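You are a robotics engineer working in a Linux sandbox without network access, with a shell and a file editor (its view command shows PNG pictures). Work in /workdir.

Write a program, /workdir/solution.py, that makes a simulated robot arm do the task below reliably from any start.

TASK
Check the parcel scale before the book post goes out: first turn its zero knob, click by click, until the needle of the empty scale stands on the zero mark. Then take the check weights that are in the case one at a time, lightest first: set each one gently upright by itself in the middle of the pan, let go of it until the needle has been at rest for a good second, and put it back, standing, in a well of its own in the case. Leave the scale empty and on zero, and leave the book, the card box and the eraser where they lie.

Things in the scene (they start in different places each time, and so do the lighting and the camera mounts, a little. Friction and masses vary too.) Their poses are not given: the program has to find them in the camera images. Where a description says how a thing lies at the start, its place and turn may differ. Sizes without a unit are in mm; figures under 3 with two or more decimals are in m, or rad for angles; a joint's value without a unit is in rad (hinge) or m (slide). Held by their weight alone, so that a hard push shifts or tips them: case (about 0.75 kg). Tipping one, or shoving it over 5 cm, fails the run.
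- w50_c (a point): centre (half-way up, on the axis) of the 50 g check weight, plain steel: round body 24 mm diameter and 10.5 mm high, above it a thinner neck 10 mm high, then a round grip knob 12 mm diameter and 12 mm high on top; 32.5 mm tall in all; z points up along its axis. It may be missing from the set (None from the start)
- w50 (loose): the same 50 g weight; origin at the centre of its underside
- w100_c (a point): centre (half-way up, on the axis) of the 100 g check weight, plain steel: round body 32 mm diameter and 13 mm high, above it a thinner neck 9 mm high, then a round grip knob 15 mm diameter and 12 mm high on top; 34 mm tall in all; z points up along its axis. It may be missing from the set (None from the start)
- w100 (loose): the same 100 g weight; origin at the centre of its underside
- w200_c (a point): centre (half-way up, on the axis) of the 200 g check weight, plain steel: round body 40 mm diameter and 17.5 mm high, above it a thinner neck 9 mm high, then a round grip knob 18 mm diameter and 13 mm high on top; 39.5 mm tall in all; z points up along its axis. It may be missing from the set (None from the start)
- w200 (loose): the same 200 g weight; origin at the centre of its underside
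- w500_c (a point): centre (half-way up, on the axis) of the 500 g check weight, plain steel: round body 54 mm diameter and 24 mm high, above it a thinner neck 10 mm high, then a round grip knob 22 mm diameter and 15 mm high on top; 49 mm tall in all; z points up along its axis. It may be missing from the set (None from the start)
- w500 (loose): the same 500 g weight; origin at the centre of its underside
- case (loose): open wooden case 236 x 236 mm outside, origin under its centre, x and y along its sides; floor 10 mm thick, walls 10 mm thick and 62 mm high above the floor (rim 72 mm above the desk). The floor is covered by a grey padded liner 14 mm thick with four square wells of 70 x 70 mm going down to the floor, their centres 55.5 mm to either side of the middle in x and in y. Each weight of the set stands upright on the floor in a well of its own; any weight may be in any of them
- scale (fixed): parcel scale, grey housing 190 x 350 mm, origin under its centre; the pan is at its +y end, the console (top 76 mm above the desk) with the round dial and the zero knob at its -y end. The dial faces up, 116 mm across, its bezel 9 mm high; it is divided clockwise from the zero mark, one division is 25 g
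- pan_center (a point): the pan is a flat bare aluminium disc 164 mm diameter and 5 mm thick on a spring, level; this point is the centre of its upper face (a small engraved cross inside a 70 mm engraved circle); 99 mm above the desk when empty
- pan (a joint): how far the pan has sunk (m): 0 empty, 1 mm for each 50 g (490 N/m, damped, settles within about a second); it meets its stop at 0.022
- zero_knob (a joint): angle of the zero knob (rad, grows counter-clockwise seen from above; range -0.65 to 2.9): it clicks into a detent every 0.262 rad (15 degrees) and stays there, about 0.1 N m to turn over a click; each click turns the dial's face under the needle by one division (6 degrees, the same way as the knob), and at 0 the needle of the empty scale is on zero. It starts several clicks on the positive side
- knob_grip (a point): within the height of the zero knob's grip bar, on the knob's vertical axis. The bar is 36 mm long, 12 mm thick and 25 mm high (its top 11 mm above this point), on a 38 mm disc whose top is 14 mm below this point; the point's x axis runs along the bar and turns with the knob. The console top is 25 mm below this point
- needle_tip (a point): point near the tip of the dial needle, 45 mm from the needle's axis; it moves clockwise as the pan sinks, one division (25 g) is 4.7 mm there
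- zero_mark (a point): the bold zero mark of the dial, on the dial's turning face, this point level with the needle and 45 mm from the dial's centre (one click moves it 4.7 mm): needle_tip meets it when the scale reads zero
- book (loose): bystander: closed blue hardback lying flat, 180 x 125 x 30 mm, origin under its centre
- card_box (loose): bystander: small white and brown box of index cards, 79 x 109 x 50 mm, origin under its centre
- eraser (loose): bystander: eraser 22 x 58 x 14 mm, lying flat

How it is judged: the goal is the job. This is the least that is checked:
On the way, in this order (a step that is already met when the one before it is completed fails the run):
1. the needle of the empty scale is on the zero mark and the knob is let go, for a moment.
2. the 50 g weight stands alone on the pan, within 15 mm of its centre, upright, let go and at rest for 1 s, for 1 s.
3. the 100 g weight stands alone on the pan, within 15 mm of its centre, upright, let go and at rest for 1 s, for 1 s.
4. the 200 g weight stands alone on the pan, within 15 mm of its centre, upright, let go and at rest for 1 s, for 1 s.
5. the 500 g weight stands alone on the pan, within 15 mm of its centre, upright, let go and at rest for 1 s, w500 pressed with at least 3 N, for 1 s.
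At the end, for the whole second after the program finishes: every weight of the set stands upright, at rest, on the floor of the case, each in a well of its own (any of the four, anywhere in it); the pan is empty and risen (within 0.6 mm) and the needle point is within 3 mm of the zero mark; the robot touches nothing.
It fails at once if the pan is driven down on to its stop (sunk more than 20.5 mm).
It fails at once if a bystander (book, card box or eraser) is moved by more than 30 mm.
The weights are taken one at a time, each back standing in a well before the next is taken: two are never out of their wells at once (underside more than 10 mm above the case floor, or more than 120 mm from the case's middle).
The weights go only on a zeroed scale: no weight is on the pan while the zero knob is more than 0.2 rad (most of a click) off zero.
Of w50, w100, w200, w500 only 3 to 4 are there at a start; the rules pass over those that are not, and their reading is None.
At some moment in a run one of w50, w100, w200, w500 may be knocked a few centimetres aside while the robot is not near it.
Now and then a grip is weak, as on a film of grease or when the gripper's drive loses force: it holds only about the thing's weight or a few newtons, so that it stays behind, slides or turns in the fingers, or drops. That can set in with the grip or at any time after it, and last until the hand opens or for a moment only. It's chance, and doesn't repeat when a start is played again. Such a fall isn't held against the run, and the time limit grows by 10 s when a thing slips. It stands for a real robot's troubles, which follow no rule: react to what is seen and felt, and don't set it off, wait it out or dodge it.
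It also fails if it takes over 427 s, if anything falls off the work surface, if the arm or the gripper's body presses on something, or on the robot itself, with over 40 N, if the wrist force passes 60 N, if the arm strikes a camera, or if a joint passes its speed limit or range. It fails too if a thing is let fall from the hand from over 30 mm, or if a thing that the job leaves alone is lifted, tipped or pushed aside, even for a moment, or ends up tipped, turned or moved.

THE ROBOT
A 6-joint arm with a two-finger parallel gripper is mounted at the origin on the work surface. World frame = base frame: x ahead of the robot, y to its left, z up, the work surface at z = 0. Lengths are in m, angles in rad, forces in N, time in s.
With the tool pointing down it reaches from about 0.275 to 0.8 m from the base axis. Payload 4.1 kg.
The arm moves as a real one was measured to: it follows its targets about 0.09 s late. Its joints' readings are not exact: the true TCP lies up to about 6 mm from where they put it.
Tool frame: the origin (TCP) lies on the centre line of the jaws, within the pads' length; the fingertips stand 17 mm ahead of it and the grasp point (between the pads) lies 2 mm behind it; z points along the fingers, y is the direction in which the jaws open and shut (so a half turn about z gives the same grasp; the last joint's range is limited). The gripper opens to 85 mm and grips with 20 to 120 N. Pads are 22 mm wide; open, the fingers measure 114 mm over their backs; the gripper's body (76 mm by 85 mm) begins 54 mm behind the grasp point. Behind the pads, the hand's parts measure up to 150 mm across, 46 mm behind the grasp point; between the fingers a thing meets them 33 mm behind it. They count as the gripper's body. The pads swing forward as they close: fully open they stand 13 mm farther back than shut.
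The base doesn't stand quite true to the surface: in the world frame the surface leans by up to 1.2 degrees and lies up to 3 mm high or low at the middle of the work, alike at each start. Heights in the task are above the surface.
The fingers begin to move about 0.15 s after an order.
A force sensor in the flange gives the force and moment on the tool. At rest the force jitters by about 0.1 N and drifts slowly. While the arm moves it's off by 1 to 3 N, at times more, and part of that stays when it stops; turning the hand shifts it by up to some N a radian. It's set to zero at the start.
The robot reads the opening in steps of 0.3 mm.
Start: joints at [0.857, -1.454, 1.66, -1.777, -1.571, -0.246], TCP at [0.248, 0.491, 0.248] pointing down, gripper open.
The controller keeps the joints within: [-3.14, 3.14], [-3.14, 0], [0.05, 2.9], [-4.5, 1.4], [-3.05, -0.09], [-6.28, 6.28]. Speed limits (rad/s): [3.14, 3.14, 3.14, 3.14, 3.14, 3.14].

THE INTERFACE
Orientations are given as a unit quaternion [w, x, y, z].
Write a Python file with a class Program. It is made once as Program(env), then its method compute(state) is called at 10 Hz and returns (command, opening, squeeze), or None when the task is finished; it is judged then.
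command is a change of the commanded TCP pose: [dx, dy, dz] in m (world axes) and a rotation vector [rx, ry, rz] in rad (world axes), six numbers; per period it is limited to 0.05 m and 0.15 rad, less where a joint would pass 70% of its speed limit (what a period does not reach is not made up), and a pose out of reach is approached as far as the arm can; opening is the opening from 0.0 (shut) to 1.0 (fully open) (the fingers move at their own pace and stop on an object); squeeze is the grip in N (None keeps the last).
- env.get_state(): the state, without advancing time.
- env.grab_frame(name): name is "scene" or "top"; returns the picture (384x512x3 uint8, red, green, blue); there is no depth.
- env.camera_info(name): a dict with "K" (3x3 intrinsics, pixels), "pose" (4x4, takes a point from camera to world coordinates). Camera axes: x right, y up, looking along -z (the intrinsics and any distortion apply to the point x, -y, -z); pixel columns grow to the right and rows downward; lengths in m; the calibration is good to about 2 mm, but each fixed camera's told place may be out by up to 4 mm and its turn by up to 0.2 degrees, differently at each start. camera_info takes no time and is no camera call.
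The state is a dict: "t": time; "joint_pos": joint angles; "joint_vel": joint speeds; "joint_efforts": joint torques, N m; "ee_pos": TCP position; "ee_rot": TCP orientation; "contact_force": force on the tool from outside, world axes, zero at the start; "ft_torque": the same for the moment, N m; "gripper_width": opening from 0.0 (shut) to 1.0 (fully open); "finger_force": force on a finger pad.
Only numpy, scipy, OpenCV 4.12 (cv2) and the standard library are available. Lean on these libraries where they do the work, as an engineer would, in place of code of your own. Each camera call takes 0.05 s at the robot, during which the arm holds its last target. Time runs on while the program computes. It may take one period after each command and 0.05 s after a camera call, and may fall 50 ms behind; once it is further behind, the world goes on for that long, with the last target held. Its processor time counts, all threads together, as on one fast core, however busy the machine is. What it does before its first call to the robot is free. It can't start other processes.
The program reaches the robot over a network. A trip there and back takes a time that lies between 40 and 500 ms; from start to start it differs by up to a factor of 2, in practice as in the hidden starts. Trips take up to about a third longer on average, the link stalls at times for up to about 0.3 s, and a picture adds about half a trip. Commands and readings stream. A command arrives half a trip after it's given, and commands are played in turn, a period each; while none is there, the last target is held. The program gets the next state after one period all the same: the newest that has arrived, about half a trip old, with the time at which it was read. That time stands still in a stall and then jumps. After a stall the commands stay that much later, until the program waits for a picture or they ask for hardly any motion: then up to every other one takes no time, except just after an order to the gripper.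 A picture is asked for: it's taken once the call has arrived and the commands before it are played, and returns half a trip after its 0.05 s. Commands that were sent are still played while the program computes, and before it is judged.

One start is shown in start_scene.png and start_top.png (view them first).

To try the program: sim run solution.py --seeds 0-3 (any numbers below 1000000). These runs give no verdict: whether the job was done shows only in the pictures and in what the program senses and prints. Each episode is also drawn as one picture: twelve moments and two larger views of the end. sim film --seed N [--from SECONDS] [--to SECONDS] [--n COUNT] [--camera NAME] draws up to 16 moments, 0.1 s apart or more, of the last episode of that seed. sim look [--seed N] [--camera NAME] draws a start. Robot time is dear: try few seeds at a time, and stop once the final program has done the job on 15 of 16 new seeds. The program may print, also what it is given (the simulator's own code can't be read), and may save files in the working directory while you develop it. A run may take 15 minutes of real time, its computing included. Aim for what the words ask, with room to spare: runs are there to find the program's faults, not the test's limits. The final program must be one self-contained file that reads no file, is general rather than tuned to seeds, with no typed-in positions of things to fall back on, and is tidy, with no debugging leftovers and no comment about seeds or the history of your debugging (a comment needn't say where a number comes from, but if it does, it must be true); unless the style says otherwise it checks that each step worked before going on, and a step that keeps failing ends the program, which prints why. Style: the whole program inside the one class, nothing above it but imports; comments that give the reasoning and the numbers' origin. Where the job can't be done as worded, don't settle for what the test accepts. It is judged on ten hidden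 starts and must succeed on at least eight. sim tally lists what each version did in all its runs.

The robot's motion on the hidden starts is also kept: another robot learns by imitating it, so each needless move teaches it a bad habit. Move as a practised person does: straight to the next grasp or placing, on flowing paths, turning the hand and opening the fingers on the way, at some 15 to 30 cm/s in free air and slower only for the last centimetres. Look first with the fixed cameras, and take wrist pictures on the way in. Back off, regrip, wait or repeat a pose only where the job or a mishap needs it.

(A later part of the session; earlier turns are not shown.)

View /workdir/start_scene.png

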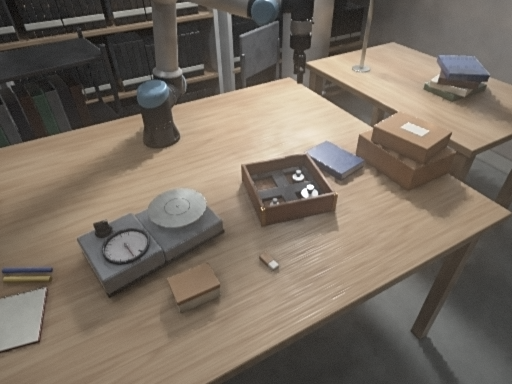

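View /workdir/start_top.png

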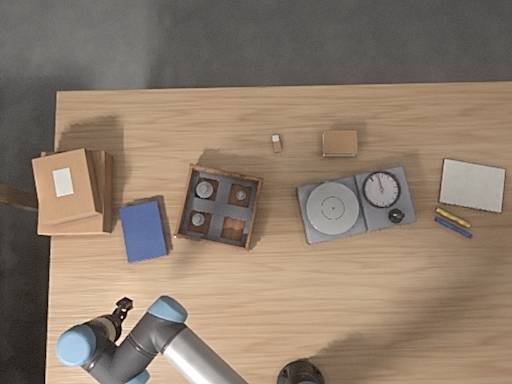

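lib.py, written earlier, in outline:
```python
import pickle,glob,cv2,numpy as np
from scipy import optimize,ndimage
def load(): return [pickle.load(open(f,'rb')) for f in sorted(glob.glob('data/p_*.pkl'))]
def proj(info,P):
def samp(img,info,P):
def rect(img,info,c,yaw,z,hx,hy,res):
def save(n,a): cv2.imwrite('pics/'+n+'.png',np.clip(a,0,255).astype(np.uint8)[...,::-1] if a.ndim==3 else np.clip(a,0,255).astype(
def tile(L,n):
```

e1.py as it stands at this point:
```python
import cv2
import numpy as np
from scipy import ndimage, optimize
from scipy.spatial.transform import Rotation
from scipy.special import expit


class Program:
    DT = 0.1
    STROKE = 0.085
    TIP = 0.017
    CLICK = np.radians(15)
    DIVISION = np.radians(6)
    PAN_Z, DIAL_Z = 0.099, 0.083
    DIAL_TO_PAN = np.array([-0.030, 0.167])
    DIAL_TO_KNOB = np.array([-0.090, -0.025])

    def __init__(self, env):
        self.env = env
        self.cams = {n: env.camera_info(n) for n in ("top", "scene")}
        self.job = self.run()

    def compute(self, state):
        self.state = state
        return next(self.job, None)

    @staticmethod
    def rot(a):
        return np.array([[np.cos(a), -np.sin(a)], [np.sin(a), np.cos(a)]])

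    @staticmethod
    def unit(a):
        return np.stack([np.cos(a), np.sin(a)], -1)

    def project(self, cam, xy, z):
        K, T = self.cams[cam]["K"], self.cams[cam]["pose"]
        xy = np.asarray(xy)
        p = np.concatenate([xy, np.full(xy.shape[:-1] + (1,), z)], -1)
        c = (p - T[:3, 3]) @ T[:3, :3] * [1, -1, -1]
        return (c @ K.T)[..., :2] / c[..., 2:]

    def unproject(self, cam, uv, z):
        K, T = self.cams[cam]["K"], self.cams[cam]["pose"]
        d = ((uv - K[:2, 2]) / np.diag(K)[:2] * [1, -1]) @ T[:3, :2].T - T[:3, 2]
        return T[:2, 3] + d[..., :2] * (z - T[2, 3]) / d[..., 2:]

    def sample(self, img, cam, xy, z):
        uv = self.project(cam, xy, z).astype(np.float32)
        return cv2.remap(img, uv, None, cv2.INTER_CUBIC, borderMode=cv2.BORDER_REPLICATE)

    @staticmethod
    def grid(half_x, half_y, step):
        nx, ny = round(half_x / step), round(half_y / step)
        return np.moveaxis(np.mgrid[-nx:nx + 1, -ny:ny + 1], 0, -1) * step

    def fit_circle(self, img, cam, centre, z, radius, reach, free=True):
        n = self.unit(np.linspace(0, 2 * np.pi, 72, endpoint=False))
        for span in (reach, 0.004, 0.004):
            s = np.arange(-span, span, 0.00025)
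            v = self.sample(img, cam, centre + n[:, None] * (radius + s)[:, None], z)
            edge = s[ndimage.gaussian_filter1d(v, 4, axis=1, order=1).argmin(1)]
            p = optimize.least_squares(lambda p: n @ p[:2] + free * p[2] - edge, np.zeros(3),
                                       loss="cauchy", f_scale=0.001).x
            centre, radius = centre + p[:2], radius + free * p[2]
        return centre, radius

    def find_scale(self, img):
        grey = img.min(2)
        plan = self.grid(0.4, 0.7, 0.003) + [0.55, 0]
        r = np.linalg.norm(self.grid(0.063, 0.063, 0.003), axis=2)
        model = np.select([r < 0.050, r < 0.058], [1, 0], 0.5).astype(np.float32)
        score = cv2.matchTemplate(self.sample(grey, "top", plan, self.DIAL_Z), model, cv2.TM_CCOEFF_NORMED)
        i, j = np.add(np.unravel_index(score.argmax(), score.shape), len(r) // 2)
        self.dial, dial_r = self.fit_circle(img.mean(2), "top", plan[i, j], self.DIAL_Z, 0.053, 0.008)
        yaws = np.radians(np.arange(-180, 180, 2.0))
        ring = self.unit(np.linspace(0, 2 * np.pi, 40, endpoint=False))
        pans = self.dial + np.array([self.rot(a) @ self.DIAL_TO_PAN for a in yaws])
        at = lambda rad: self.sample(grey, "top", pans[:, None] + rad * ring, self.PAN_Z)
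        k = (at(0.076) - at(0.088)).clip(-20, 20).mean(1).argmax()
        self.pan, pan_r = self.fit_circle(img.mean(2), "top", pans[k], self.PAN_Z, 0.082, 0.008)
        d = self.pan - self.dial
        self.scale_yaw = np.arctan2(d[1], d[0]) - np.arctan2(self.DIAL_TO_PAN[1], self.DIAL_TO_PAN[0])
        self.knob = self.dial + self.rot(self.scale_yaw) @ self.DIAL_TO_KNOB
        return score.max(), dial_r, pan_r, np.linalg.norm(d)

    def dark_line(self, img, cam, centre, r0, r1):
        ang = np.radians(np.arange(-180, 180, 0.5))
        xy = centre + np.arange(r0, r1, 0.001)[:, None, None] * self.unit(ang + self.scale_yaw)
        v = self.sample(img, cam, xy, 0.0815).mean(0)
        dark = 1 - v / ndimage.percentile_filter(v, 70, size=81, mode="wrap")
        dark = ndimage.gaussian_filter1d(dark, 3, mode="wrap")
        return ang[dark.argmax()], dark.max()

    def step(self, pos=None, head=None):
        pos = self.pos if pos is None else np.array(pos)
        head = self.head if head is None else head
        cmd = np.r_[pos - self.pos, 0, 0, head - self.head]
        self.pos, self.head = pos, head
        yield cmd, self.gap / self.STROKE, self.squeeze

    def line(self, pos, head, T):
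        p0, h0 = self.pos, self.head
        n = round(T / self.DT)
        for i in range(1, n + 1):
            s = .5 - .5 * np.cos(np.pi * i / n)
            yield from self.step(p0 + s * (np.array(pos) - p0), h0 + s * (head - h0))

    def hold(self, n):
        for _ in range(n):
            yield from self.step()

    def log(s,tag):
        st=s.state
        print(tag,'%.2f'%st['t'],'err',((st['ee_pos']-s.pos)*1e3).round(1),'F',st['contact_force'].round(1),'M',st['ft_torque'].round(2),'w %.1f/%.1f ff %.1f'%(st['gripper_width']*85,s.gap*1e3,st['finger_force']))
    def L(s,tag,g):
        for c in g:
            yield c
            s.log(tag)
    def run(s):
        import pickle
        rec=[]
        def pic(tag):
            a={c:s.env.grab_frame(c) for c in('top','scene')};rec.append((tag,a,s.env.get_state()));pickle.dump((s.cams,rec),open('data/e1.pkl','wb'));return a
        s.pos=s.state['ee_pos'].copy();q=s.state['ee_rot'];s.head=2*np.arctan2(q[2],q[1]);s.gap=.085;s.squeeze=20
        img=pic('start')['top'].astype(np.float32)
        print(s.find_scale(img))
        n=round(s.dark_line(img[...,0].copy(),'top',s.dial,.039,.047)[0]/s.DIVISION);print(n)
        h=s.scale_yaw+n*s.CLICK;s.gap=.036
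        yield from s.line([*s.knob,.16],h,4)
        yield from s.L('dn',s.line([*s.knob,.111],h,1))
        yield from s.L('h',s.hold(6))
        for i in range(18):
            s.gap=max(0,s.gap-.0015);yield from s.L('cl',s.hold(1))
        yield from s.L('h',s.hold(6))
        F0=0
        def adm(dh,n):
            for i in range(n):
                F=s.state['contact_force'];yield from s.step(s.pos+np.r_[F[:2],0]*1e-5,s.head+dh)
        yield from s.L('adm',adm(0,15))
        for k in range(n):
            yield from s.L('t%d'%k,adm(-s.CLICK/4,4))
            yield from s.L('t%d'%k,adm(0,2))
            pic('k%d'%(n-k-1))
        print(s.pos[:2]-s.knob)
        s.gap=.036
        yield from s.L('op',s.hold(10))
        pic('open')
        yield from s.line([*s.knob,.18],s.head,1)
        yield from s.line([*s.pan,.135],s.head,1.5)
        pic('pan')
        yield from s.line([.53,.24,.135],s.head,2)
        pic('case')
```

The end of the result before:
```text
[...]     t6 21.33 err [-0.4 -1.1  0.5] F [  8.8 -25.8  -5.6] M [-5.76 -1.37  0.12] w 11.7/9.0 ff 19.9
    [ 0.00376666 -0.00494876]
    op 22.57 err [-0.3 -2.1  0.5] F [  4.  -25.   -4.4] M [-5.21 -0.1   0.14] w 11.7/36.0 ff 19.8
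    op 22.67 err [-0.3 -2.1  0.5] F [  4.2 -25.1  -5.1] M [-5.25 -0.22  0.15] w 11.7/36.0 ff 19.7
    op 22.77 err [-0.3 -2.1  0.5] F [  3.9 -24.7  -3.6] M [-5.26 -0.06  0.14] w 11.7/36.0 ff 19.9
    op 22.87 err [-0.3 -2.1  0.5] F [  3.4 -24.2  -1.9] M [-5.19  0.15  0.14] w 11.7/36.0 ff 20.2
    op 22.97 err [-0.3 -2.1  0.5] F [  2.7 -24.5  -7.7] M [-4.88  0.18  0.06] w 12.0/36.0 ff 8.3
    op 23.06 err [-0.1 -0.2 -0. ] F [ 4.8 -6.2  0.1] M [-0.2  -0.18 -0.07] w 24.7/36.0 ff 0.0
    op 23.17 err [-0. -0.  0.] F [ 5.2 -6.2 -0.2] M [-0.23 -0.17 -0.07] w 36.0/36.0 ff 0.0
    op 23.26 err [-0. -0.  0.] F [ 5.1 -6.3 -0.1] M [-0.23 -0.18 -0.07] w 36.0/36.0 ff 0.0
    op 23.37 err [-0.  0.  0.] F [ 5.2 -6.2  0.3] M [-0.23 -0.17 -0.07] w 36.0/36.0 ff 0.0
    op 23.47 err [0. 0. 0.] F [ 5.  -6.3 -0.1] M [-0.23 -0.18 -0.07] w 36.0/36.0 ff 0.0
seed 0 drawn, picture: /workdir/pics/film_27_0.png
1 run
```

```bash
cd /workdir; cat > v5.py <<'E'
from lib import *
exec(open('base.py').read())
cams,rec=pickle.load(open('data/e1.pkl','rb'))
class E:
    def camera_info(s,n): return cams[n]
Program.run=lambda s:None
P=Program(E());P.find_scale(rec[0][1]['top'].astype(np.float32))
up=lambda a:cv2.resize(a,None,fx=1.5,fy=1.5,interpolation=cv2.INTER_CUBIC)
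save('a',np.vstack([np.hstack([up(r[1]['top'][40:340]),up(r[1]['scene'][20:320])]) for r in rec[-3:]]))
sc=P.fit_circle(rec[0][1]['scene'].astype(np.float32).mean(2),'scene',P.dial,.083,.051,.012)[0]
save('b',tile([rect(r[1][c],cams[c],P.dial if c=='top' else sc,P.scale_yaw,.083,.07,.07,.0005) for c in('top','scene') for r in rec[:10]],5))
for t,a,st in rec:
    o=[]
    for c,ce in(('top',P.dial),('scene',sc)):
        im=a[c].astype(np.float32)
        for ch,r0,r1 in((1,.015,.036),(0,.039,.047)):
            x=P.dark_line(im[...,ch].copy(),c,ce,r0,r1);o+=[np.degrees(x[0]),x[1]]
    print(t,np.round(o,2))
E
python3 v5.py
```

View /workdir/pics/a.png

View /workdir/pics/b.png

```text
start [-2.    0.33 41.5   0.55 -1.5   0.32 41.    0.49]
k6 [  -2.      0.34 -102.5     0.93   -1.5     0.33   36.      0.51]
k5 [-2.    0.34 30.5   0.51 -1.5   0.34 30.    0.53]
k4 [-2.    0.34 24.5   0.54 -1.5   0.33 24.5   0.5 ]
k3 [-2.    0.34 18.5   0.54 -1.5   0.34 18.5   0.51]
k2 [-2.    0.35 12.    0.54 -1.5   0.34 12.5   0.53]
k1 [-2.5   0.33  5.5   0.65 -1.5   0.34  6.5   0.56]
k0 [-2.    0.33  0.5   0.44 -1.5   0.34  0.5   0.59]
open [-2.    0.33  1.    0.47 -1.5   0.34  0.5   0.59]
pan [-1.5   0.37  1.    0.49 -1.5   0.3   0.5   0.49]
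case [-2.    0.36  1.    0.5  -1.5   0.3   0.5   0.52]
```

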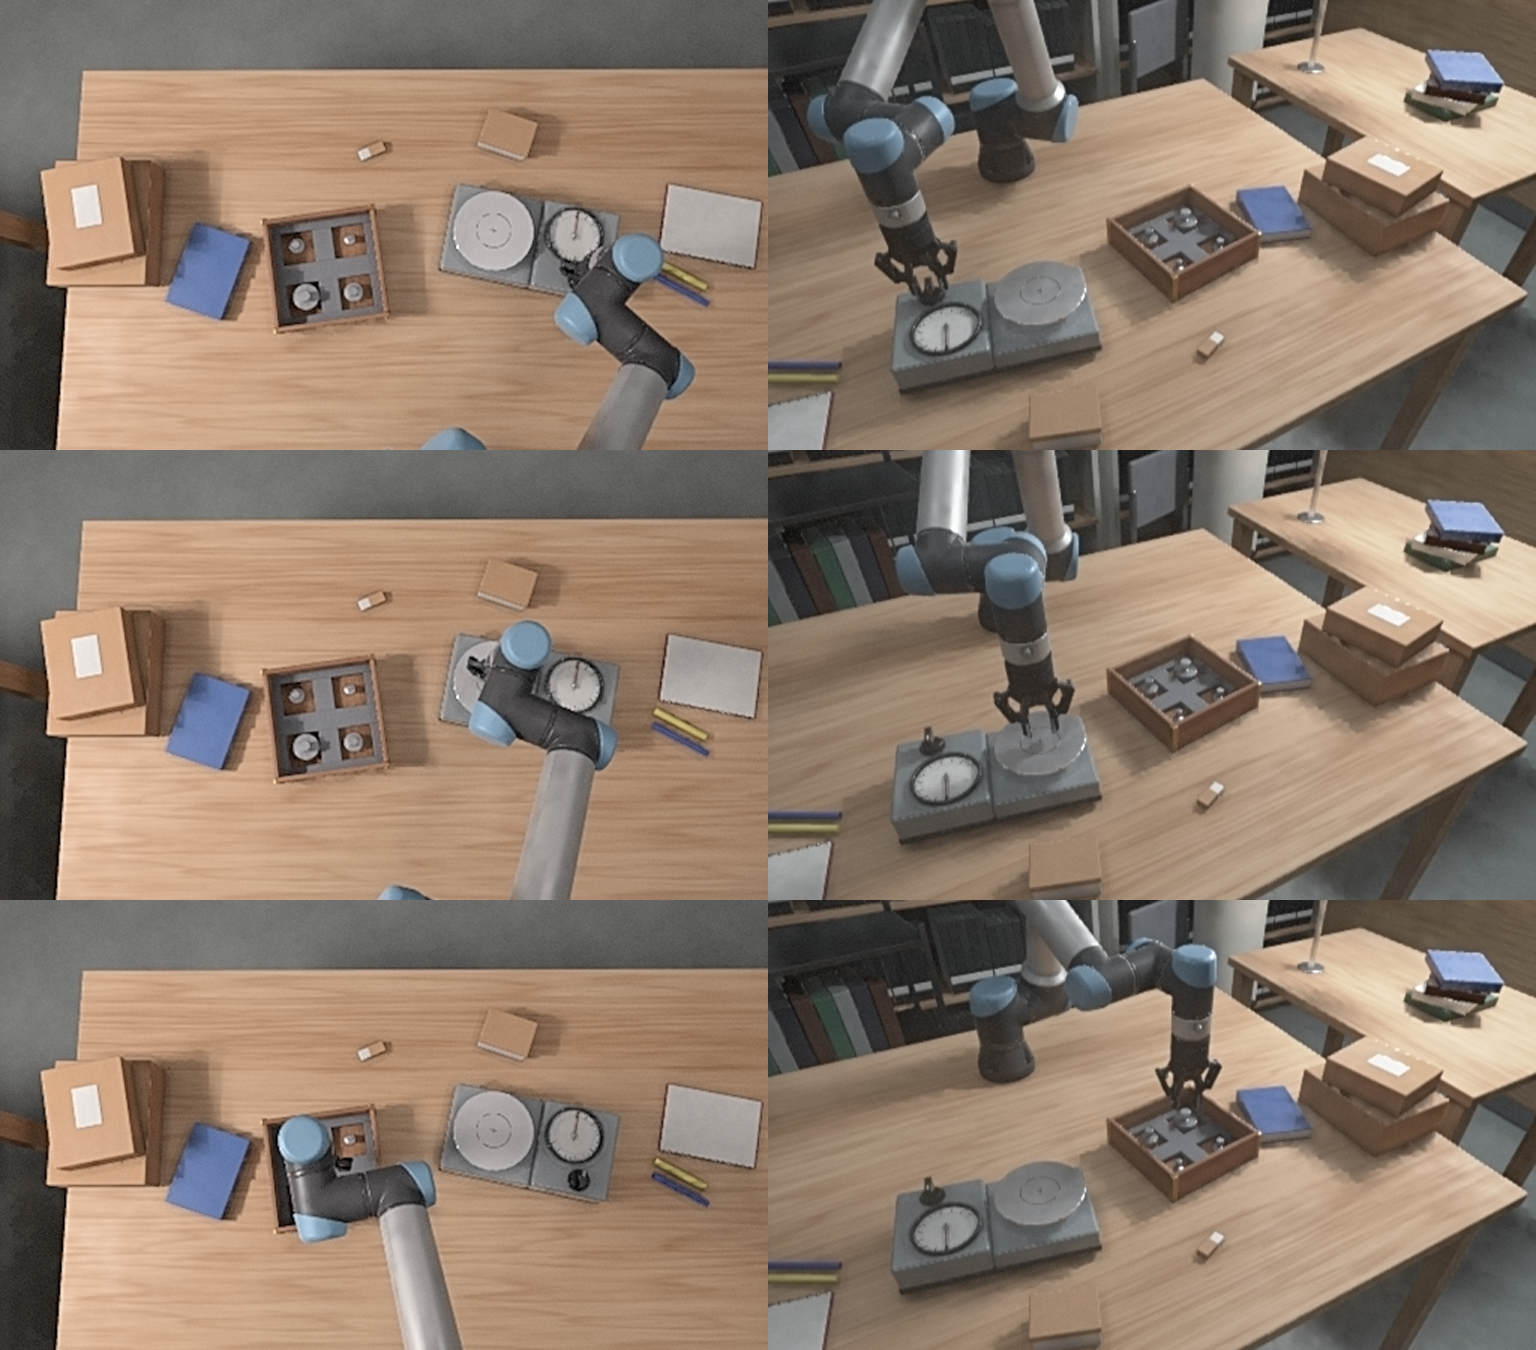

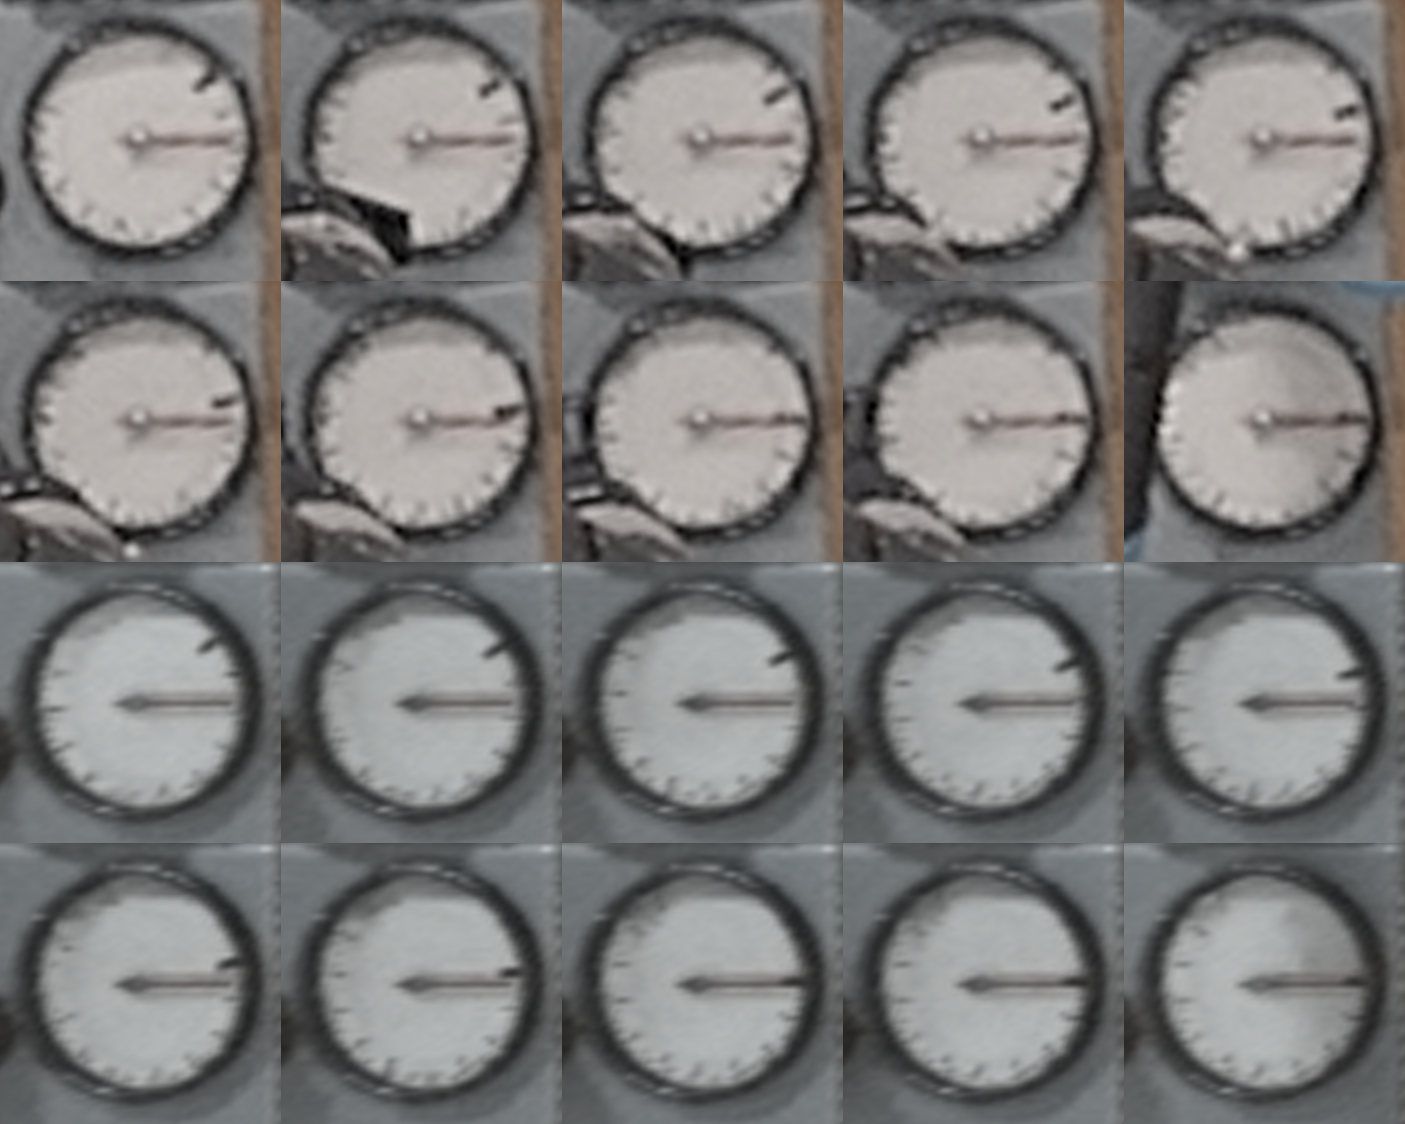

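```bash
cd /workdir; cat > solution.py <<'E'
import cv2
import numpy as np
from scipy import ndimage, optimize
from scipy.special import expit


class Program:
    """Zero the parcel scale, then weigh the check weights one by one, lightest first.

    The job is one generator, `run`, that yields a command each period. The hand always points
    down; `head` is the compass direction of its x axis, along the pads. Lengths are in m.
    """

    class Mishap(Exception):
        """A step went wrong; the hand withdraws, looks and tries again."""

    class GiveUp(Exception):
        """The job cannot go on."""

    DT = 0.1
    STROKE = 0.085
    TIP = 0.017             # fingertips ahead of the TCP
    SQUEEZE = 20.0          # the least the gripper does, four times the heaviest weight
    SPEED, CREEP, ACCEL, SPIN = 0.28, 0.035, 0.8, 1.2   # m/s, m/s, m/s^2, rad/s
    TRIES = 5

    # grams: body radius, body height, height of the grip knob's underside, full height, knob diameter
    WEIGHTS = {50: (0.012, 0.0105, 0.0205, 0.0325, 0.012),
               100: (0.016, 0.013, 0.022, 0.034, 0.015),
               200: (0.020, 0.0175, 0.0265, 0.0395, 0.018),
               500: (0.027, 0.024, 0.034, 0.049, 0.022)}
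    FLOOR, LINER, RIM = 0.010, 0.024, 0.072             # heights in the case
    INSIDE, WELL_AT, WELL_HALF = 0.108, 0.0555, 0.035   # from the case's and a well's middle
    PAN_Z, PAN_R = 0.099, 0.082
    CLICK, DIVISION = np.radians(15), np.radians(6)
    SINK_PER_GRAM = 0.001 / 50
    BAR_TOP, BAR = 0.112, 0.012
    # The scale's own layout, in its frame, measured in rectified pictures. The empty scale's needle
    # and, on zero, the knob's bar both point along its x axis.
    DIAL_Z, DIAL_R = 0.083, 0.053
    DIAL_TO_PAN = np.array([-0.030, 0.167])
    DIAL_TO_KNOB = np.array([-0.090, -0.025])

    def __init__(self, env):
        self.env = env
        self.cams = {name: env.camera_info(name) for name in ("top", "scene")}
        self.bias = np.zeros(2)     # arm's reading minus top camera's, for one and the same place
        self.job = self.run()

    def compute(self, state):
        self.state = state
        try:
            return next(self.job, None)
        except self.GiveUp as why:
            print(f"Stopped: {why}")
            return None

    # ------------------------------------------------------------------ the job

    def run(self):
        self.pos = np.array(self.state["ee_pos"], float)
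        self.head = self.heading()
        self.gap = self.STROKE
        top = self.picture("top")
        self.find_scale(top, self.picture("scene"))
        self.find_case(top)
        top = yield from self.zero_scale(self.clicks_off(top, "top"))
        self.find_case(top)
        self.seen = self.survey(top)
        if len(self.seen) < 3:
            raise self.GiveUp(f"only {len(self.seen)} weights found in the case")
        self.home = {grams: well for grams, (well, _) in self.seen.items()}
        self.pan_rise = None
        for grams in sorted(self.home):
            yield from self.check_with(grams)
        yield from self.travel([*self.pan, 0.18], self.head, leave=self.RIM + self.TIP, creep=0)
        self.seen = self.survey(self.picture("top"))
        scene = self.picture("scene")
        print("Done", self.seen, self.clicks_off(scene, "scene"), self.sink(scene))

    def zero_scale(self, clicks):
        """Turn the knob back to zero and let go; returns the picture that confirms it."""
        for attempt in range(self.TRIES):
            bar = self.scale_yaw + clicks * self.CLICK
            self.gap = 0.036        # 12 mm to spare on either side of the bar
            if attempt == 0:
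                head = self.head + (bar - self.head + np.pi / 2) % np.pi - np.pi / 2
                # The fingertips take 19 of the bar's 25 mm and stay 6 mm above its disc.
                goal = [*self.knob, self.BAR_TOP - 0.019 + self.TIP]
                yield from self.travel(goal, head, arrive=self.BAR_TOP + self.TIP + 0.02, creep=0.02)
            else:
                head = self.head + (bar - self.head + np.pi / 2) % np.pi - np.pi / 2
                yield from self.glide([*(self.knob + self.bias), self.pos[2]], head, 0.6)
            yield from self.grip_bar()
            yield from self.turn_knob(clicks)
            yield from self.let_go(0.036)
            top = self.picture("top")
            clicks = self.clicks_off(top, "top")
            if clicks == 0:
                return top
            print(f"The dial is still {clicks} clicks off zero.")
        raise self.GiveUp("the scale will not stay on zero")

    def yielded(self):
        """Where the TCP would stand if the bar did not bend the fingers, and the moment that does.

        The wrist moment is used, as it drifts far less than the force when the hand turns.
        The fingers were measured to give 0.19 mm per N m.
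        """
        mx, my = (self.state["ft_torque"] - self.free_moment)[:2]
        push = np.array([-my, mx])
        return self.state["ee_pos"][:2] + 0.00019 * push, push

    def grip_bar(self):
        """Close slowly until one pad meets the fixed bar, centre the hand on it, then grip."""
        across = self.unit(self.head + np.pi / 2)
        self.free_moment = self.state["ft_torque"].copy()
        self.gap, then = 0.029, None
        while self.gap > self.BAR - 0.006:
            if self.state["t"] != then:     # blind while the link stalls, so the fingers wait
                self.gap -= 0.001
            then = self.state["t"]
            yield from self.step()
            place, push = self.yielded()
            if abs(push @ across) > 0.6:
                spare = np.sign(push @ across) * max(self.width() - self.BAR, 0) / 2
                shift = ((place - self.pos[:2]) @ across + spare) * across
                yield from self.glide(self.pos + [*shift, 0], self.head, 0.2)
                break
            if self.state["finger_force"] > 5:
                break
        yield from self.close()
        if abs(self.width() - self.BAR) > 0.004:
            raise self.GiveUp("the fingers do not find the zero knob's bar")

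    def turn_knob(self, clicks):
        """Turn about the knob's true axis, which is found on the way.

        The gripped bar passes through the axis, so every reading gives one line through it. The
        lines' crossing also tells how arm and top camera disagree, which serves all later grasps.
        """
        start, head0, angle = self.pos[:2].copy(), self.head, clicks * self.CLICK
        # A weak pull to the place seen settles the direction that no line has fixed yet.
        rows, values = [*(0.03 * np.eye(2))], [*(0.03 * (self.knob + self.bias))]
        done = 0.0
        while done < abs(angle):
            across = self.unit(self.heading() + np.pi / 2)
            rows.append(across)
            values.append(across @ self.yielded()[0])
            axis = np.linalg.lstsq(np.array(rows), np.array(values), rcond=None)[0]
            # Slow over the first click, while the axis is unsure, and again into the last.
            rate = min(0.25 + 1.2 * done, 0.8, 0.2 + 2.5 * (abs(angle) - done))
            done = min(done + rate * self.DT, abs(angle))
            head = head0 - np.sign(angle) * done
            goal = axis + (start - axis) @ self.unit(head0) * self.unit(head)
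            move = np.clip(goal - self.pos[:2], -0.001, 0.001)
            yield from self.step(self.pos + [*move, 0], head)
        if abs(clicks) >= 3:        # fewer make too shallow a crossing
            self.bias = axis - self.knob

    def check_with(self, grams):
        """Weigh one weight and put it back."""
        weighed = False
        for _ in range(self.TRIES):
            try:
                yield from self.pick(grams)
                if not weighed:
                    yield from self.weigh(grams)
                    weighed = True
                    self.seen = self.survey(self.picture("top"))
                    yield from self.grip(grams)
                yield from self.put_back(grams)
                return
            except self.Mishap as what:
                print(f"{grams} g: {what}.")
                yield from self.travel([*self.knob, 0.2], self.head, leave=self.RIM + self.TIP, creep=0)
                self.seen = self.survey(self.picture("top"))
                self.picture("scene")
                if grams not in self.seen:
                    raise self.GiveUp("lost")
        raise self.GiveUp(f"the {grams} g weight failed {self.TRIES} times")

    def hang(self, grams):
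        """The TCP's height over a weight's underside, with the pads over its whole grip knob."""
        return self.WEIGHTS[grams][2] - 0.001 + self.TIP

    def open_gap(self, grams):
        return self.WEIGHTS[grams][4] + 0.022

    def wall_room(self, xy, head, gap):
        """Least distance from the case's walls of the finger links, which flare out at rim height."""
        links = np.array([[0.0135, gap / 2 + 0.028], [0.0195, gap / 2 + 0.014]])
        corners = np.concatenate([links * s for s in ([1, 1], [1, -1], [-1, 1], [-1, -1])])
        return self.INSIDE - abs(self.in_case(xy + corners @ self.rot(head).T)).max()

    def best_head(self, xy, gap):
        """The least turn of the hand that leaves room to the walls."""
        turns = np.radians(np.arange(-90, 91, 5))
        room = np.array([self.wall_room(xy, self.head + a, gap) for a in turns])
        return self.head + turns[np.argmax(np.minimum(room, 0.014) - 0.002 * abs(turns))]

    def pick(self, grams):
        xy = self.seen[grams][1]
        self.gap = self.open_gap(grams)
        goal = [*(xy + self.bias), self.FLOOR + self.hang(grams)]
        in_case = abs(self.in_case(self.pos[:2])).max() < self.INSIDE
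        over_rim = self.RIM + self.TIP - 0.005
        yield from self.travel(goal, self.best_head(xy, self.gap), arrive=over_rim, creep=0.015,
                               leave=over_rim if in_case else self.BAR_TOP + self.TIP + 0.008)
        yield from self.grip(grams)

    def grip(self, grams):
        yield from self.close()
        if abs(self.width() - self.WEIGHTS[grams][4]) > 0.002:
            yield from self.let_go(self.open_gap(grams))
            raise self.Mishap("the fingers did not close on its knob")

    def weigh(self, grams):
        """Lower the weight until the spring bears it, let go and watch the needle come to rest."""
        hang, expected = self.hang(grams), grams * self.SINK_PER_GRAM
        touch = self.PAN_Z + hang
        # The needle shows the pan's true height, so it is read before the pan is 5 mm down.
        z = touch + (self.pan_rise or 0) - min(expected + 0.001 * (self.pan_rise is None), 0.004)
        yield from self.travel([*(self.pan + self.bias), z], self.head, leave=self.RIM + hang,
                               arrive=touch + 0.010, creep=0.012, carry=grams)
        while True:
            yield from self.hold(2)
            sink = self.sink(self.picture("scene"))
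            self.check_held(grams)
            if sink > 0.0004:
                break
            if self.pos[2] < touch - 0.012:
                raise self.Mishap("the needle does not answer")
            yield from self.glide(self.pos - [0, 0, 0.002], self.head, 0.2)
        rise = self.pos[2] + sink - touch
        self.pan_rise = rise if self.pan_rise is None else self.pan_rise
        if abs(expected - sink) > 0.0005:
            yield from self.glide(self.pos - [0, 0, expected - sink], self.head, 0.2 + abs(expected - sink) / 0.02)
        yield from self.let_go(self.open_gap(grams))
        yield from self.hold(4)
        last = self.sink(self.picture("scene"))
        for _ in range(self.TRIES):
            yield from self.hold(18)
            now = self.sink(self.picture("scene"))
            if abs(now - last) < 0.00013:
                break
            last = now
        else:
            raise self.GiveUp("the needle does not come to rest")
        print(f"The {grams} g weight reads {now / self.SINK_PER_GRAM:.0f} g.")

    def put_back(self, grams):
        hang, well = self.hang(grams), self.wells[self.home[grams]]
        head = self.best_head(well, self.open_gap(grams))
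        yield from self.travel([*(well + self.bias), self.FLOOR + hang + 0.0003], head, leave=self.PAN_Z + hang + 0.010,
                               arrive=self.RIM + hang, creep=0.018, carry=grams)
        yield from self.hold(1)
        yield from self.let_go(self.open_gap(grams))

    # ------------------------------------------------------------------ motion

    def heading(self):
        _, x, y, _ = self.state["ee_rot"]
        return 2 * np.arctan2(y, x)

    def width(self):
        return self.state["gripper_width"] * self.STROKE

    def step(self, pos=None, head=None):
        pos = self.pos if pos is None else np.array(pos, float)
        head = self.head if head is None else head
        change = np.r_[pos - self.pos, 0, 0, head - self.head]
        self.pos, self.head = pos, head
        yield change, self.gap / self.STROKE, self.SQUEEZE

    def hold(self, periods):
        for _ in range(periods):
            yield from self.step()

    def glide(self, pos, head, seconds):
        """A short straight move that starts and ends softly."""
        pos0, head0 = self.pos, self.head
        periods = int(np.ceil(max(seconds, abs(head - head0) * np.pi / 2 / self.SPIN) / self.DT))
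        for s in 0.5 - 0.5 * np.cos(np.pi * np.arange(1, periods + 1) / periods):
            yield from self.step(pos0 + s * (pos - pos0), head0 + s * (head - head0))

    def travel(self, goal, head, leave=None, arrive=None, creep=0.015, carry=None):
        """Straight up to height `leave`, along one arch, straight down from `arrive`.

        The last `creep` of the way is slow. `carry` names the weight that must stay in the hand.
        """
        start, goal = self.pos, np.array(goal, float)
        a = np.r_[start[:2], max(start[2], leave or 0)]
        b = np.r_[goal[:2], max(goal[2], arrive or 0)]
        crest = max(a[2], b[2]) + 0.025
        a_up = np.r_[a[:2], crest] if leave else (2 * a + b) / 3
        b_up = np.r_[b[:2], crest] if arrive else np.r_[(a[:2] + 2 * b[:2]) / 3, b[2]]
        t = np.linspace(0, 1, 200)[:, None]
        arch = (1 - t) ** 3 * a + 3 * t * (1 - t) ** 2 * a_up + 3 * t ** 2 * (1 - t) * b_up + t ** 3 * b
        turn = self.head + (head - self.head) * t * t * (3 - 2 * t)
        knots = np.vstack([[*start, self.head], np.hstack([arch, turn]), [*goal, head]])
        along = np.r_[0, np.cumsum(np.linalg.norm(np.diff(knots[:, :3], axis=0), axis=1) + 1e-9)]
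        s, ds = np.linspace(0, along[-1], 400, retstep=True)
        path = np.column_stack([np.interp(s, along, k) for k in knots.T])
        slope = np.gradient(path, ds, axis=0)
        bend = ndimage.uniform_filter1d(np.linalg.norm(np.gradient(slope[:, :3], ds, axis=0), axis=1), 9)
        cap = np.minimum.reduce([np.where(s > s[-1] - creep, self.CREEP, self.SPEED),
                                 np.sqrt(1.5 * self.ACCEL / (bend + 1e-6)),
                                 self.SPIN / (abs(slope[:, 3]) + 1e-6)])
        cap[[0, -1]] = 0
        # The fastest speed from which every cap, ahead or behind, is met at the given acceleration.
        speed = np.sqrt((cap ** 2 + 2 * self.ACCEL * abs(s[:, None] - s)).min(1))
        clock = np.r_[0, np.cumsum(2 * ds / (speed[1:] + speed[:-1]))]
        for now in np.linspace(0, clock[-1], int(np.ceil(clock[-1] / self.DT)) + 1)[1:]:
            *pos, heading = (np.interp(now, clock, k) for k in path.T)
            yield from self.step(pos, heading)
            if carry:
                self.check_held(carry)

    def check_held(self, grams):
        if self.width() < self.WEIGHTS[grams][4] - 0.003:
            raise self.Mishap("it slipped from the fingers")

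    def close(self):
        """Shut the fingers and wait until they have stopped, on something or on each other."""
        self.gap = 0.0
        for _ in range(20):
            yield from self.step()
            if self.state["finger_force"] > 0.6 * self.SQUEEZE or self.width() < 0.004:
                break

    def let_go(self, gap):
        self.gap = gap
        yield from self.hold(4)     # 0.15 s until the fingers start, 0.2 s for them to open

    # ------------------------------------------------------------------ geometry

    @staticmethod
    def rot(a):
        return np.array([[np.cos(a), -np.sin(a)], [np.sin(a), np.cos(a)]])

    @staticmethod
    def unit(a):
        return np.stack([np.cos(a), np.sin(a)], -1)

    @staticmethod
    def grid(half_x, half_y, step):
        nx, ny = round(half_x / step), round(half_y / step)
        return np.moveaxis(np.mgrid[-nx:nx + 1, -ny:ny + 1], 0, -1) * step

    def in_case(self, xy):
        return (xy - self.case) @ self.rot(self.case_yaw)

    def project(self, cam, xy, z):
        K, T = self.cams[cam]["K"], self.cams[cam]["pose"]
        p = np.concatenate([xy, np.zeros_like(xy[..., :1]) + z], -1)
        c = (p - T[:3, 3]) @ T[:3, :3] * [1, -1, -1]
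        return (c @ K.T)[..., :2] / c[..., 2:]

    def unproject(self, cam, uv, z):
        K, T = self.cams[cam]["K"], self.cams[cam]["pose"]
        ray = ((uv - K[:2, 2]) / np.diag(K)[:2] * [1, -1]) @ T[:3, :2].T - T[:3, 2]
        return T[:2, 3] + ray[..., :2] * (z - T[2, 3]) / ray[..., 2:]

    def pixels_near(self, cam, xy, z, reach):
        uv = self.grid(reach, reach, 1).reshape(-1, 2) + self.project(cam, xy, z).round().astype(int)
        return uv[((uv >= 0) & (uv < [512, 384])).all(1)]

    # ------------------------------------------------------------------ seeing

    def picture(self, cam):
        img = self.env.grab_frame(cam).astype(np.float32)
        self.state = self.env.get_state()
        return img

    def sample(self, img, cam, xy, z):
        uv = self.project(cam, xy, z).astype(np.float32)
        return cv2.remap(np.ascontiguousarray(img), uv, None, cv2.INTER_CUBIC, borderMode=cv2.BORDER_REPLICATE)

    @staticmethod
    def greyness(img):
        """1 on steel and liner, 0 on wood, in light or shade: (R - B) / (R + G + B) is 0 and over 0.16."""
        return np.clip((0.16 - (img[..., 0] - img[..., 2]) / (img.sum(2) + 15)) / 0.14, 0, 1)

    def fit_circle(self, img, cam, centre, z, radius, reach, fixed=False):
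        """Centre and radius of a bright disc, from its edge along 72 spokes."""
        spokes = self.unit(np.linspace(0, 2 * np.pi, 72, endpoint=False))
        for span in (reach, 0.004, 0.004):
            s = np.arange(-span, span, 0.00025)
            v = self.sample(img, cam, centre + spokes[:, None] * (radius + s)[:, None], z)
            edge = s[ndimage.gaussian_filter1d(v, 4, axis=1, order=1).argmin(1)]
            A = spokes if fixed else np.c_[spokes, np.ones(len(spokes))]
            p = optimize.least_squares(lambda p: A @ p - edge, np.zeros(A.shape[1]), lambda p: A,
                                       loss="cauchy", f_scale=0.001).x
            centre, radius = centre + p[:2], radius + p[2:].sum()
        return centre, radius

    def reach_plan(self, step):
        """A grid over the desk ahead of the robot."""
        return self.grid(0.42, 0.72, step) + [0.55, 0]

    def find_scale(self, top, scene):
        """The dial is a white disc in a black ring; with the pan's rim it gives the scale's pose."""
        pale, plan = top.min(2), self.reach_plan(0.003)
        r = np.linalg.norm(self.grid(0.063, 0.063, 0.003), axis=2)
        model = np.select([r < 0.050, r < 0.058], [1, 0], 0.5).astype(np.float32)
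        score = cv2.matchTemplate(self.sample(pale, "top", plan, self.DIAL_Z), model, cv2.TM_CCOEFF_NORMED)
        i, j = np.add(np.unravel_index(score.argmax(), score.shape), len(r) // 2)
        dial, _ = self.fit_circle(top.mean(2), "top", plan[i, j], self.DIAL_Z, self.DIAL_R, 0.008)
        span = np.linalg.norm(self.DIAL_TO_PAN)
        pans = dial + span * self.unit(np.radians(np.arange(0, 360, 2)))
        ring = self.unit(np.radians(np.arange(0, 360, 9)))
        inner, outer = (self.sample(pale, "top", pans[:, None] + (self.PAN_R + d) * ring, self.PAN_Z)
                        for d in (-0.005, 0.005))
        guess = pans[(inner - outer).clip(-20, 20).mean(1).argmax()]
        self.pan, pan_r = self.fit_circle(top.mean(2), "top", guess, self.PAN_Z, self.PAN_R, 0.008)
        dx, dy = self.pan - dial
        if score.max() < 0.5 or abs(pan_r - self.PAN_R) > 0.003 or abs(np.hypot(dx, dy) - span) > 0.004:
            raise self.GiveUp("the scale was not found")
        self.scale_yaw = np.arctan2(dy, dx) - np.arctan2(*self.DIAL_TO_PAN[::-1])
        self.knob = dial + self.rot(self.scale_yaw) @ self.DIAL_TO_KNOB
        self.dial = {"top": dial,
                     "scene": self.fit_circle(scene.mean(2), "scene", dial, self.DIAL_Z, self.DIAL_R - 0.002, 0.014)[0]}
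        self.needle_empty = 0.0
        self.needle_empty = self.sink(scene)

    def darkest_spoke(self, img, cam, radii, lowest, highest):
        """Angle from the scale's x axis of the darkest line on the dial, within the given degrees."""
        angles = np.radians(np.arange(-270, 90, 0.5))
        xy = self.dial[cam] + np.arange(*radii, 0.001)[:, None, None] * self.unit(angles + self.scale_yaw)
        light = self.sample(img, cam, xy, self.DIAL_Z - 0.0015).mean(0)
        dark = 1 - light / (ndimage.percentile_filter(light, 70, size=81, mode="wrap") + 1)
        dark = ndimage.gaussian_filter1d(dark, 3, mode="wrap")
        within = (angles >= np.radians(lowest)) & (angles <= np.radians(highest))
        return angles[np.argmax(dark * within)]

    def clicks_off(self, img, cam):
        """Clicks from zero, by the bold mark; the red channel fades the red needle over it."""
        return round(self.darkest_spoke(img[..., 0], cam, (0.039, 0.047), -18, 70) / self.DIVISION)

    def sink(self, scene):
        """How far the pan has sunk, by the needle; the scene camera sees it wherever the hand works."""
        angle = self.darkest_spoke(scene[..., 1], "scene", (0.018, 0.038), -260, 12)
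        return -angle / self.DIVISION * 25 * self.SINK_PER_GRAM - self.needle_empty

    def find_case(self, top):
        """Find the grey liner with its four brown wells: by template, then by fitting its outline."""
        grey, plan = self.greyness(top), self.reach_plan(0.004)
        view, patch = self.sample(grey, "top", plan, self.LINER), self.grid(0.16, 0.16, 0.004)
        best = -np.inf
        for yaw in np.radians(np.arange(-45, 45, 5)):
            q = abs(patch @ self.rot(yaw))
            in_well = abs(q - self.WELL_AT).max(2) < self.WELL_HALF
            model = np.where(in_well, 0.7 * (np.linalg.norm(q - self.WELL_AT, axis=2) < 0.02), q.max(2) < 0.1)
            used = q.max(2) < 0.125
            score = cv2.matchTemplate(view, ((model - model[used].mean()) * used).astype(np.float32), cv2.TM_CCORR)
            if score.max() > best:
                i, j = np.add(np.unravel_index(score.argmax(), score.shape), len(patch) // 2)
                best, self.case, self.case_yaw = score.max(), plan[i, j], yaw
        uv = self.pixels_near("top", self.case, self.LINER, 60)
        q = abs(self.in_case(self.unproject("top", uv, self.LINER)))
        uv = uv[(q.max(1) < 0.12) & (np.linalg.norm(q - self.WELL_AT, axis=1) > 0.028)]
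        hits = [self.unproject("top", uv, z) for z in (self.RIM, self.LINER, self.FLOOR)]

        def misfit(p):
            rim, liner, floor = (abs((xy - p[:2]) @ self.rot(p[2])) for xy in hits)
            to_wall = self.INSIDE - np.maximum(rim, liner).max(1)
            to_well = np.maximum(abs(liner - self.WELL_AT), abs(floor - self.WELL_AT)).max(1) - self.WELL_HALF
            return expit((np.minimum(to_wall, to_well) + p[3]) / 0.0012) - grey[uv[:, 1], uv[:, 0]]

        fit = optimize.least_squares(misfit, [*self.case, self.case_yaw, 0], loss="soft_l1", f_scale=0.2,
                                     x_scale=[0.001, 0.001, 0.01, 0.001], xtol=1e-4)
        if np.mean(abs(fit.fun)) > 0.25:
            raise self.GiveUp("the case was not found")
        self.case, self.case_yaw = fit.x[:2], fit.x[2]
        self.wells = self.case + self.WELL_AT * np.array([[1, 1], [1, -1], [-1, 1], [-1, -1]]) @ self.rot(self.case_yaw).T

    def survey(self, top):
        """{grams: (well, place)} of the weights standing in wells: grey discs on the brown floor."""
        grey, found = self.greyness(top), {}
        for well, middle in enumerate(self.wells):
            uv = self.pixels_near("top", middle, self.LINER, 18)
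            for z in (self.LINER, self.FLOOR):
                q = (self.unproject("top", uv, z) - middle) @ self.rot(self.case_yaw)
                uv = uv[abs(q).max(1) < self.WELL_HALF - 0.0025]
            g, xy = grey[uv[:, 1], uv[:, 0]], self.unproject("top", uv, self.LINER)
            solid = g > 0.7
            if solid.sum() < 15:        # the smallest weight covers some 40 pixels
                continue
            disc = optimize.least_squares(
                lambda p: expit((p[2] - np.linalg.norm(xy - p[:2], axis=1)) / 0.001) - g,
                [*xy[solid].mean(0), 0.016], x_scale=0.001, loss="soft_l1", f_scale=0.3).x
            # Blur makes the discs look about 4 % larger than they are.
            grams = min(self.WEIGHTS, key=lambda m: abs(np.log(1.04 * self.WEIGHTS[m][0] / abs(disc[2]))))
            radius, height = self.WEIGHTS[grams][:2]
            place, _ = self.fit_circle(top[..., 2], "top", disc[:2], self.FLOOR + height, radius, 0.005, fixed=True)
            found[grams] = (well, place)
        return found
E
cat > devtail.py <<'E'


class Program(Program):
    def __init__(s, env):
        super().__init__(env); s.rec=[]; s.log=[]
        s.name='data/r_%d.pkl'%round(s.cams['top']['pose'][0,3]*1e6); print(s.name)
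    def dump(s):
        import pickle
        pickle.dump(dict(cams=s.cams,rec=s.rec,log=s.log,bias=s.bias),open(s.name,'wb'))
    def picture(s,cam):
        im=super().picture(cam); s.rec.append((cam,im.astype(np.uint8),s.state,s.pos.copy(),s.head)); return im
    def sink(s,im):
        v=super().sink(im); return v
    def survey(s,top):
        f=super().survey(top)
        print('  t=%.1f'%s.state['t'],{g:(v[0],((v[1]-s.wells[v[0]])*1e3).round(1).tolist()) for g,v in sorted(f.items())},'head %.0f'%np.degrees(s.head)); return f
    def weigh(s,g):
        z=yield from super().weigh(g); print('  rise',s.pan_rise); return z
    def turn_knob(s,n):
        yield from super().turn_knob(n); print('  clicks',n,'bias',(s.bias*1e3).round(1),'t',s.state['t'])
    def compute(s,st):
        try: r=super().compute(st)
        except Exception:
            s.dump(); raise
        fr=s.job.gi_yieldfrom; names=[]
        while fr is not None: names.append(fr.__name__); fr=fr.gi_yieldfrom
        s.log.append((st,s.pos.copy(),s.head,s.gap,'/'.join(dict.fromkeys(names[:-1]))))
        if r is None: s.dump()
        return r
E
cat > off.py <<'E'
from lib import *
import time
exec(open('solution.py').read())
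class E:
    def __init__(s,c): s.c=c
    def camera_info(s,n): return s.c[n]
if __name__=='__main__':
  for d in load():
    P=Program(E({c:d[c+'_info'] for c in('top','scene')}));t,s=(d[c][0].astype(np.float32) for c in('top','scene'))
    t0=time.time();P.find_scale(t,s);t1=time.time();P.find_case(t);t2=time.time();f=P.survey(t);t3=time.time()
    print(P.clicks_off(t,'top'),P.clicks_off(s,'scene'),round(P.needle_empty*1e3,2),P.case.round(4),round(P.case_yaw,3),{g:v[0] for g,v in sorted(f.items())},np.round([t1-t0,t2-t1,t3-t2],2))
E
python3 off.py
```

```text
8 8 -0.17 [0.4441 0.2605] -0.081 {50: 3, 100: 1, 200: 2, 500: 0} [0.04 0.06 0.02]
7 7 0.12 [0.5288 0.2394] 0.137 {50: 1, 100: 0, 200: 3, 500: 2} [0.04 0.06 0.02]
4 4 0.12 [0.5927 0.1986] -0.266 {50: 2, 100: 1, 200: 0, 500: 3} [0.04 0.05 0.02]
5 5 0.08 [0.547  0.2948] -0.196 {50: 0, 100: 2, 200: 1} [0.04 0.06 0.02]
4 4 -0.17 [0.5124 0.2877] -0.181 {50: 0, 100: 3, 200: 1, 500: 2} [0.04 0.05 0.03]
4 4 -0.08 [0.4988 0.281 ] -0.203 {50: 3, 100: 1, 200: 2, 500: 0} [0.04 0.06 0.02]
4 4 0.04 [0.4527 0.1662] -0.098 {50: 1, 200: 0, 500: 2} [0.04 0.07 0.02]
7 7 -0.12 [0.4583 0.223 ] 0.099 {100: 3, 200: 0, 500: 2} [0.03 0.06 0.02]
8 8 -0.17 [0.4502 0.3511] 0.251 {50: 0, 100: 2, 200: 3, 500: 1} [0.04 0.06 0.02]
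4 4 0.04 [0.5499 0.2263] -0.124 {100: 1, 200: 3, 500: 2} [0.04 0.06 0.02]
5 5 0.08 [0.526  0.1912] 0.205 {50: 0, 100: 1, 200: 3, 500: 2} [0.03 0.07 0.02]
8 8 -0.0 [0.5803 0.2017] -0.148 {50: 0, 200: 2, 500: 3} [0.04 0.05 0.02]
7 7 -0.0 [0.5884 0.2518] -0.121 {50: 1, 100: 3, 500: 2} [0.04 0.06 0.02]
8 8 -0.04 [0.445  0.2535] -0.298 {50: 2, 100: 3, 200: 0, 500: 1} [0.04 0.07 0.03]
4 4 -0.08 [0.624 0.239] -0.096 {50: 1, 100: 2, 200: 3} [0.04 0.06 0.02]
7 7 -0.0 [0.5708 0.2327] 0.207 {50: 0, 100: 3, 200: 2, 500: 1} [0.04 0.07 0.02]
5 5 0.04 [0.4379 0.2395] -0.091 {50: 1, 100: 0, 200: 3, 500: 2} [0.04 0.07 0.03]
5 5 -0.0 [0.4787 0.2523] 0.068 {50: 1, 100: 3, 200: 0, 500: 2} [0.04 0.07 0.03]
6 6 0.04 [0.5058 0.2386] -0.168 {50: 2, 100: 1, 200: 3, 500: 0} [0.04 0.06 0.03]
8 8 -0.0 [0.4789 0.1868] 0.292 {50: 2, 100: 3, 200: 0, 500: 1} [0.04 0.07 0.02]
7 7 -0.04 [0.4457 0.2618] -0.097 {50: 2, 100: 0, 500: 3} [0.04 0.07 0.02]
5 5 -0.08 [0.5662 0.2323] -0.221 {50: 3, 100: 0, 200: 1, 500: 2} [0.04 0.07 0.03]
6 6 -0.0 [0.5786 0.2325] 0.2 {50: 1, 100: 2, 200: 0, 500: 3} [0.04 0.07 0.02]
6 6 -0.0 [0.6097 0.1893] -0.248 {50: 2, 200: 0, 500: 3} [0.04 0.06 0.02]
6 6 -0.04 [0.4537 0.2738] 0.067 {50: 0, 100: 2, 200: 3, 500: 1} [0.04 0.06 0.02]
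5 5 -0.08 [0.5262 0.182 ] 0.173 {50: 2, 200: 0, 500: 3} [0.03 0.07 0.02]
```

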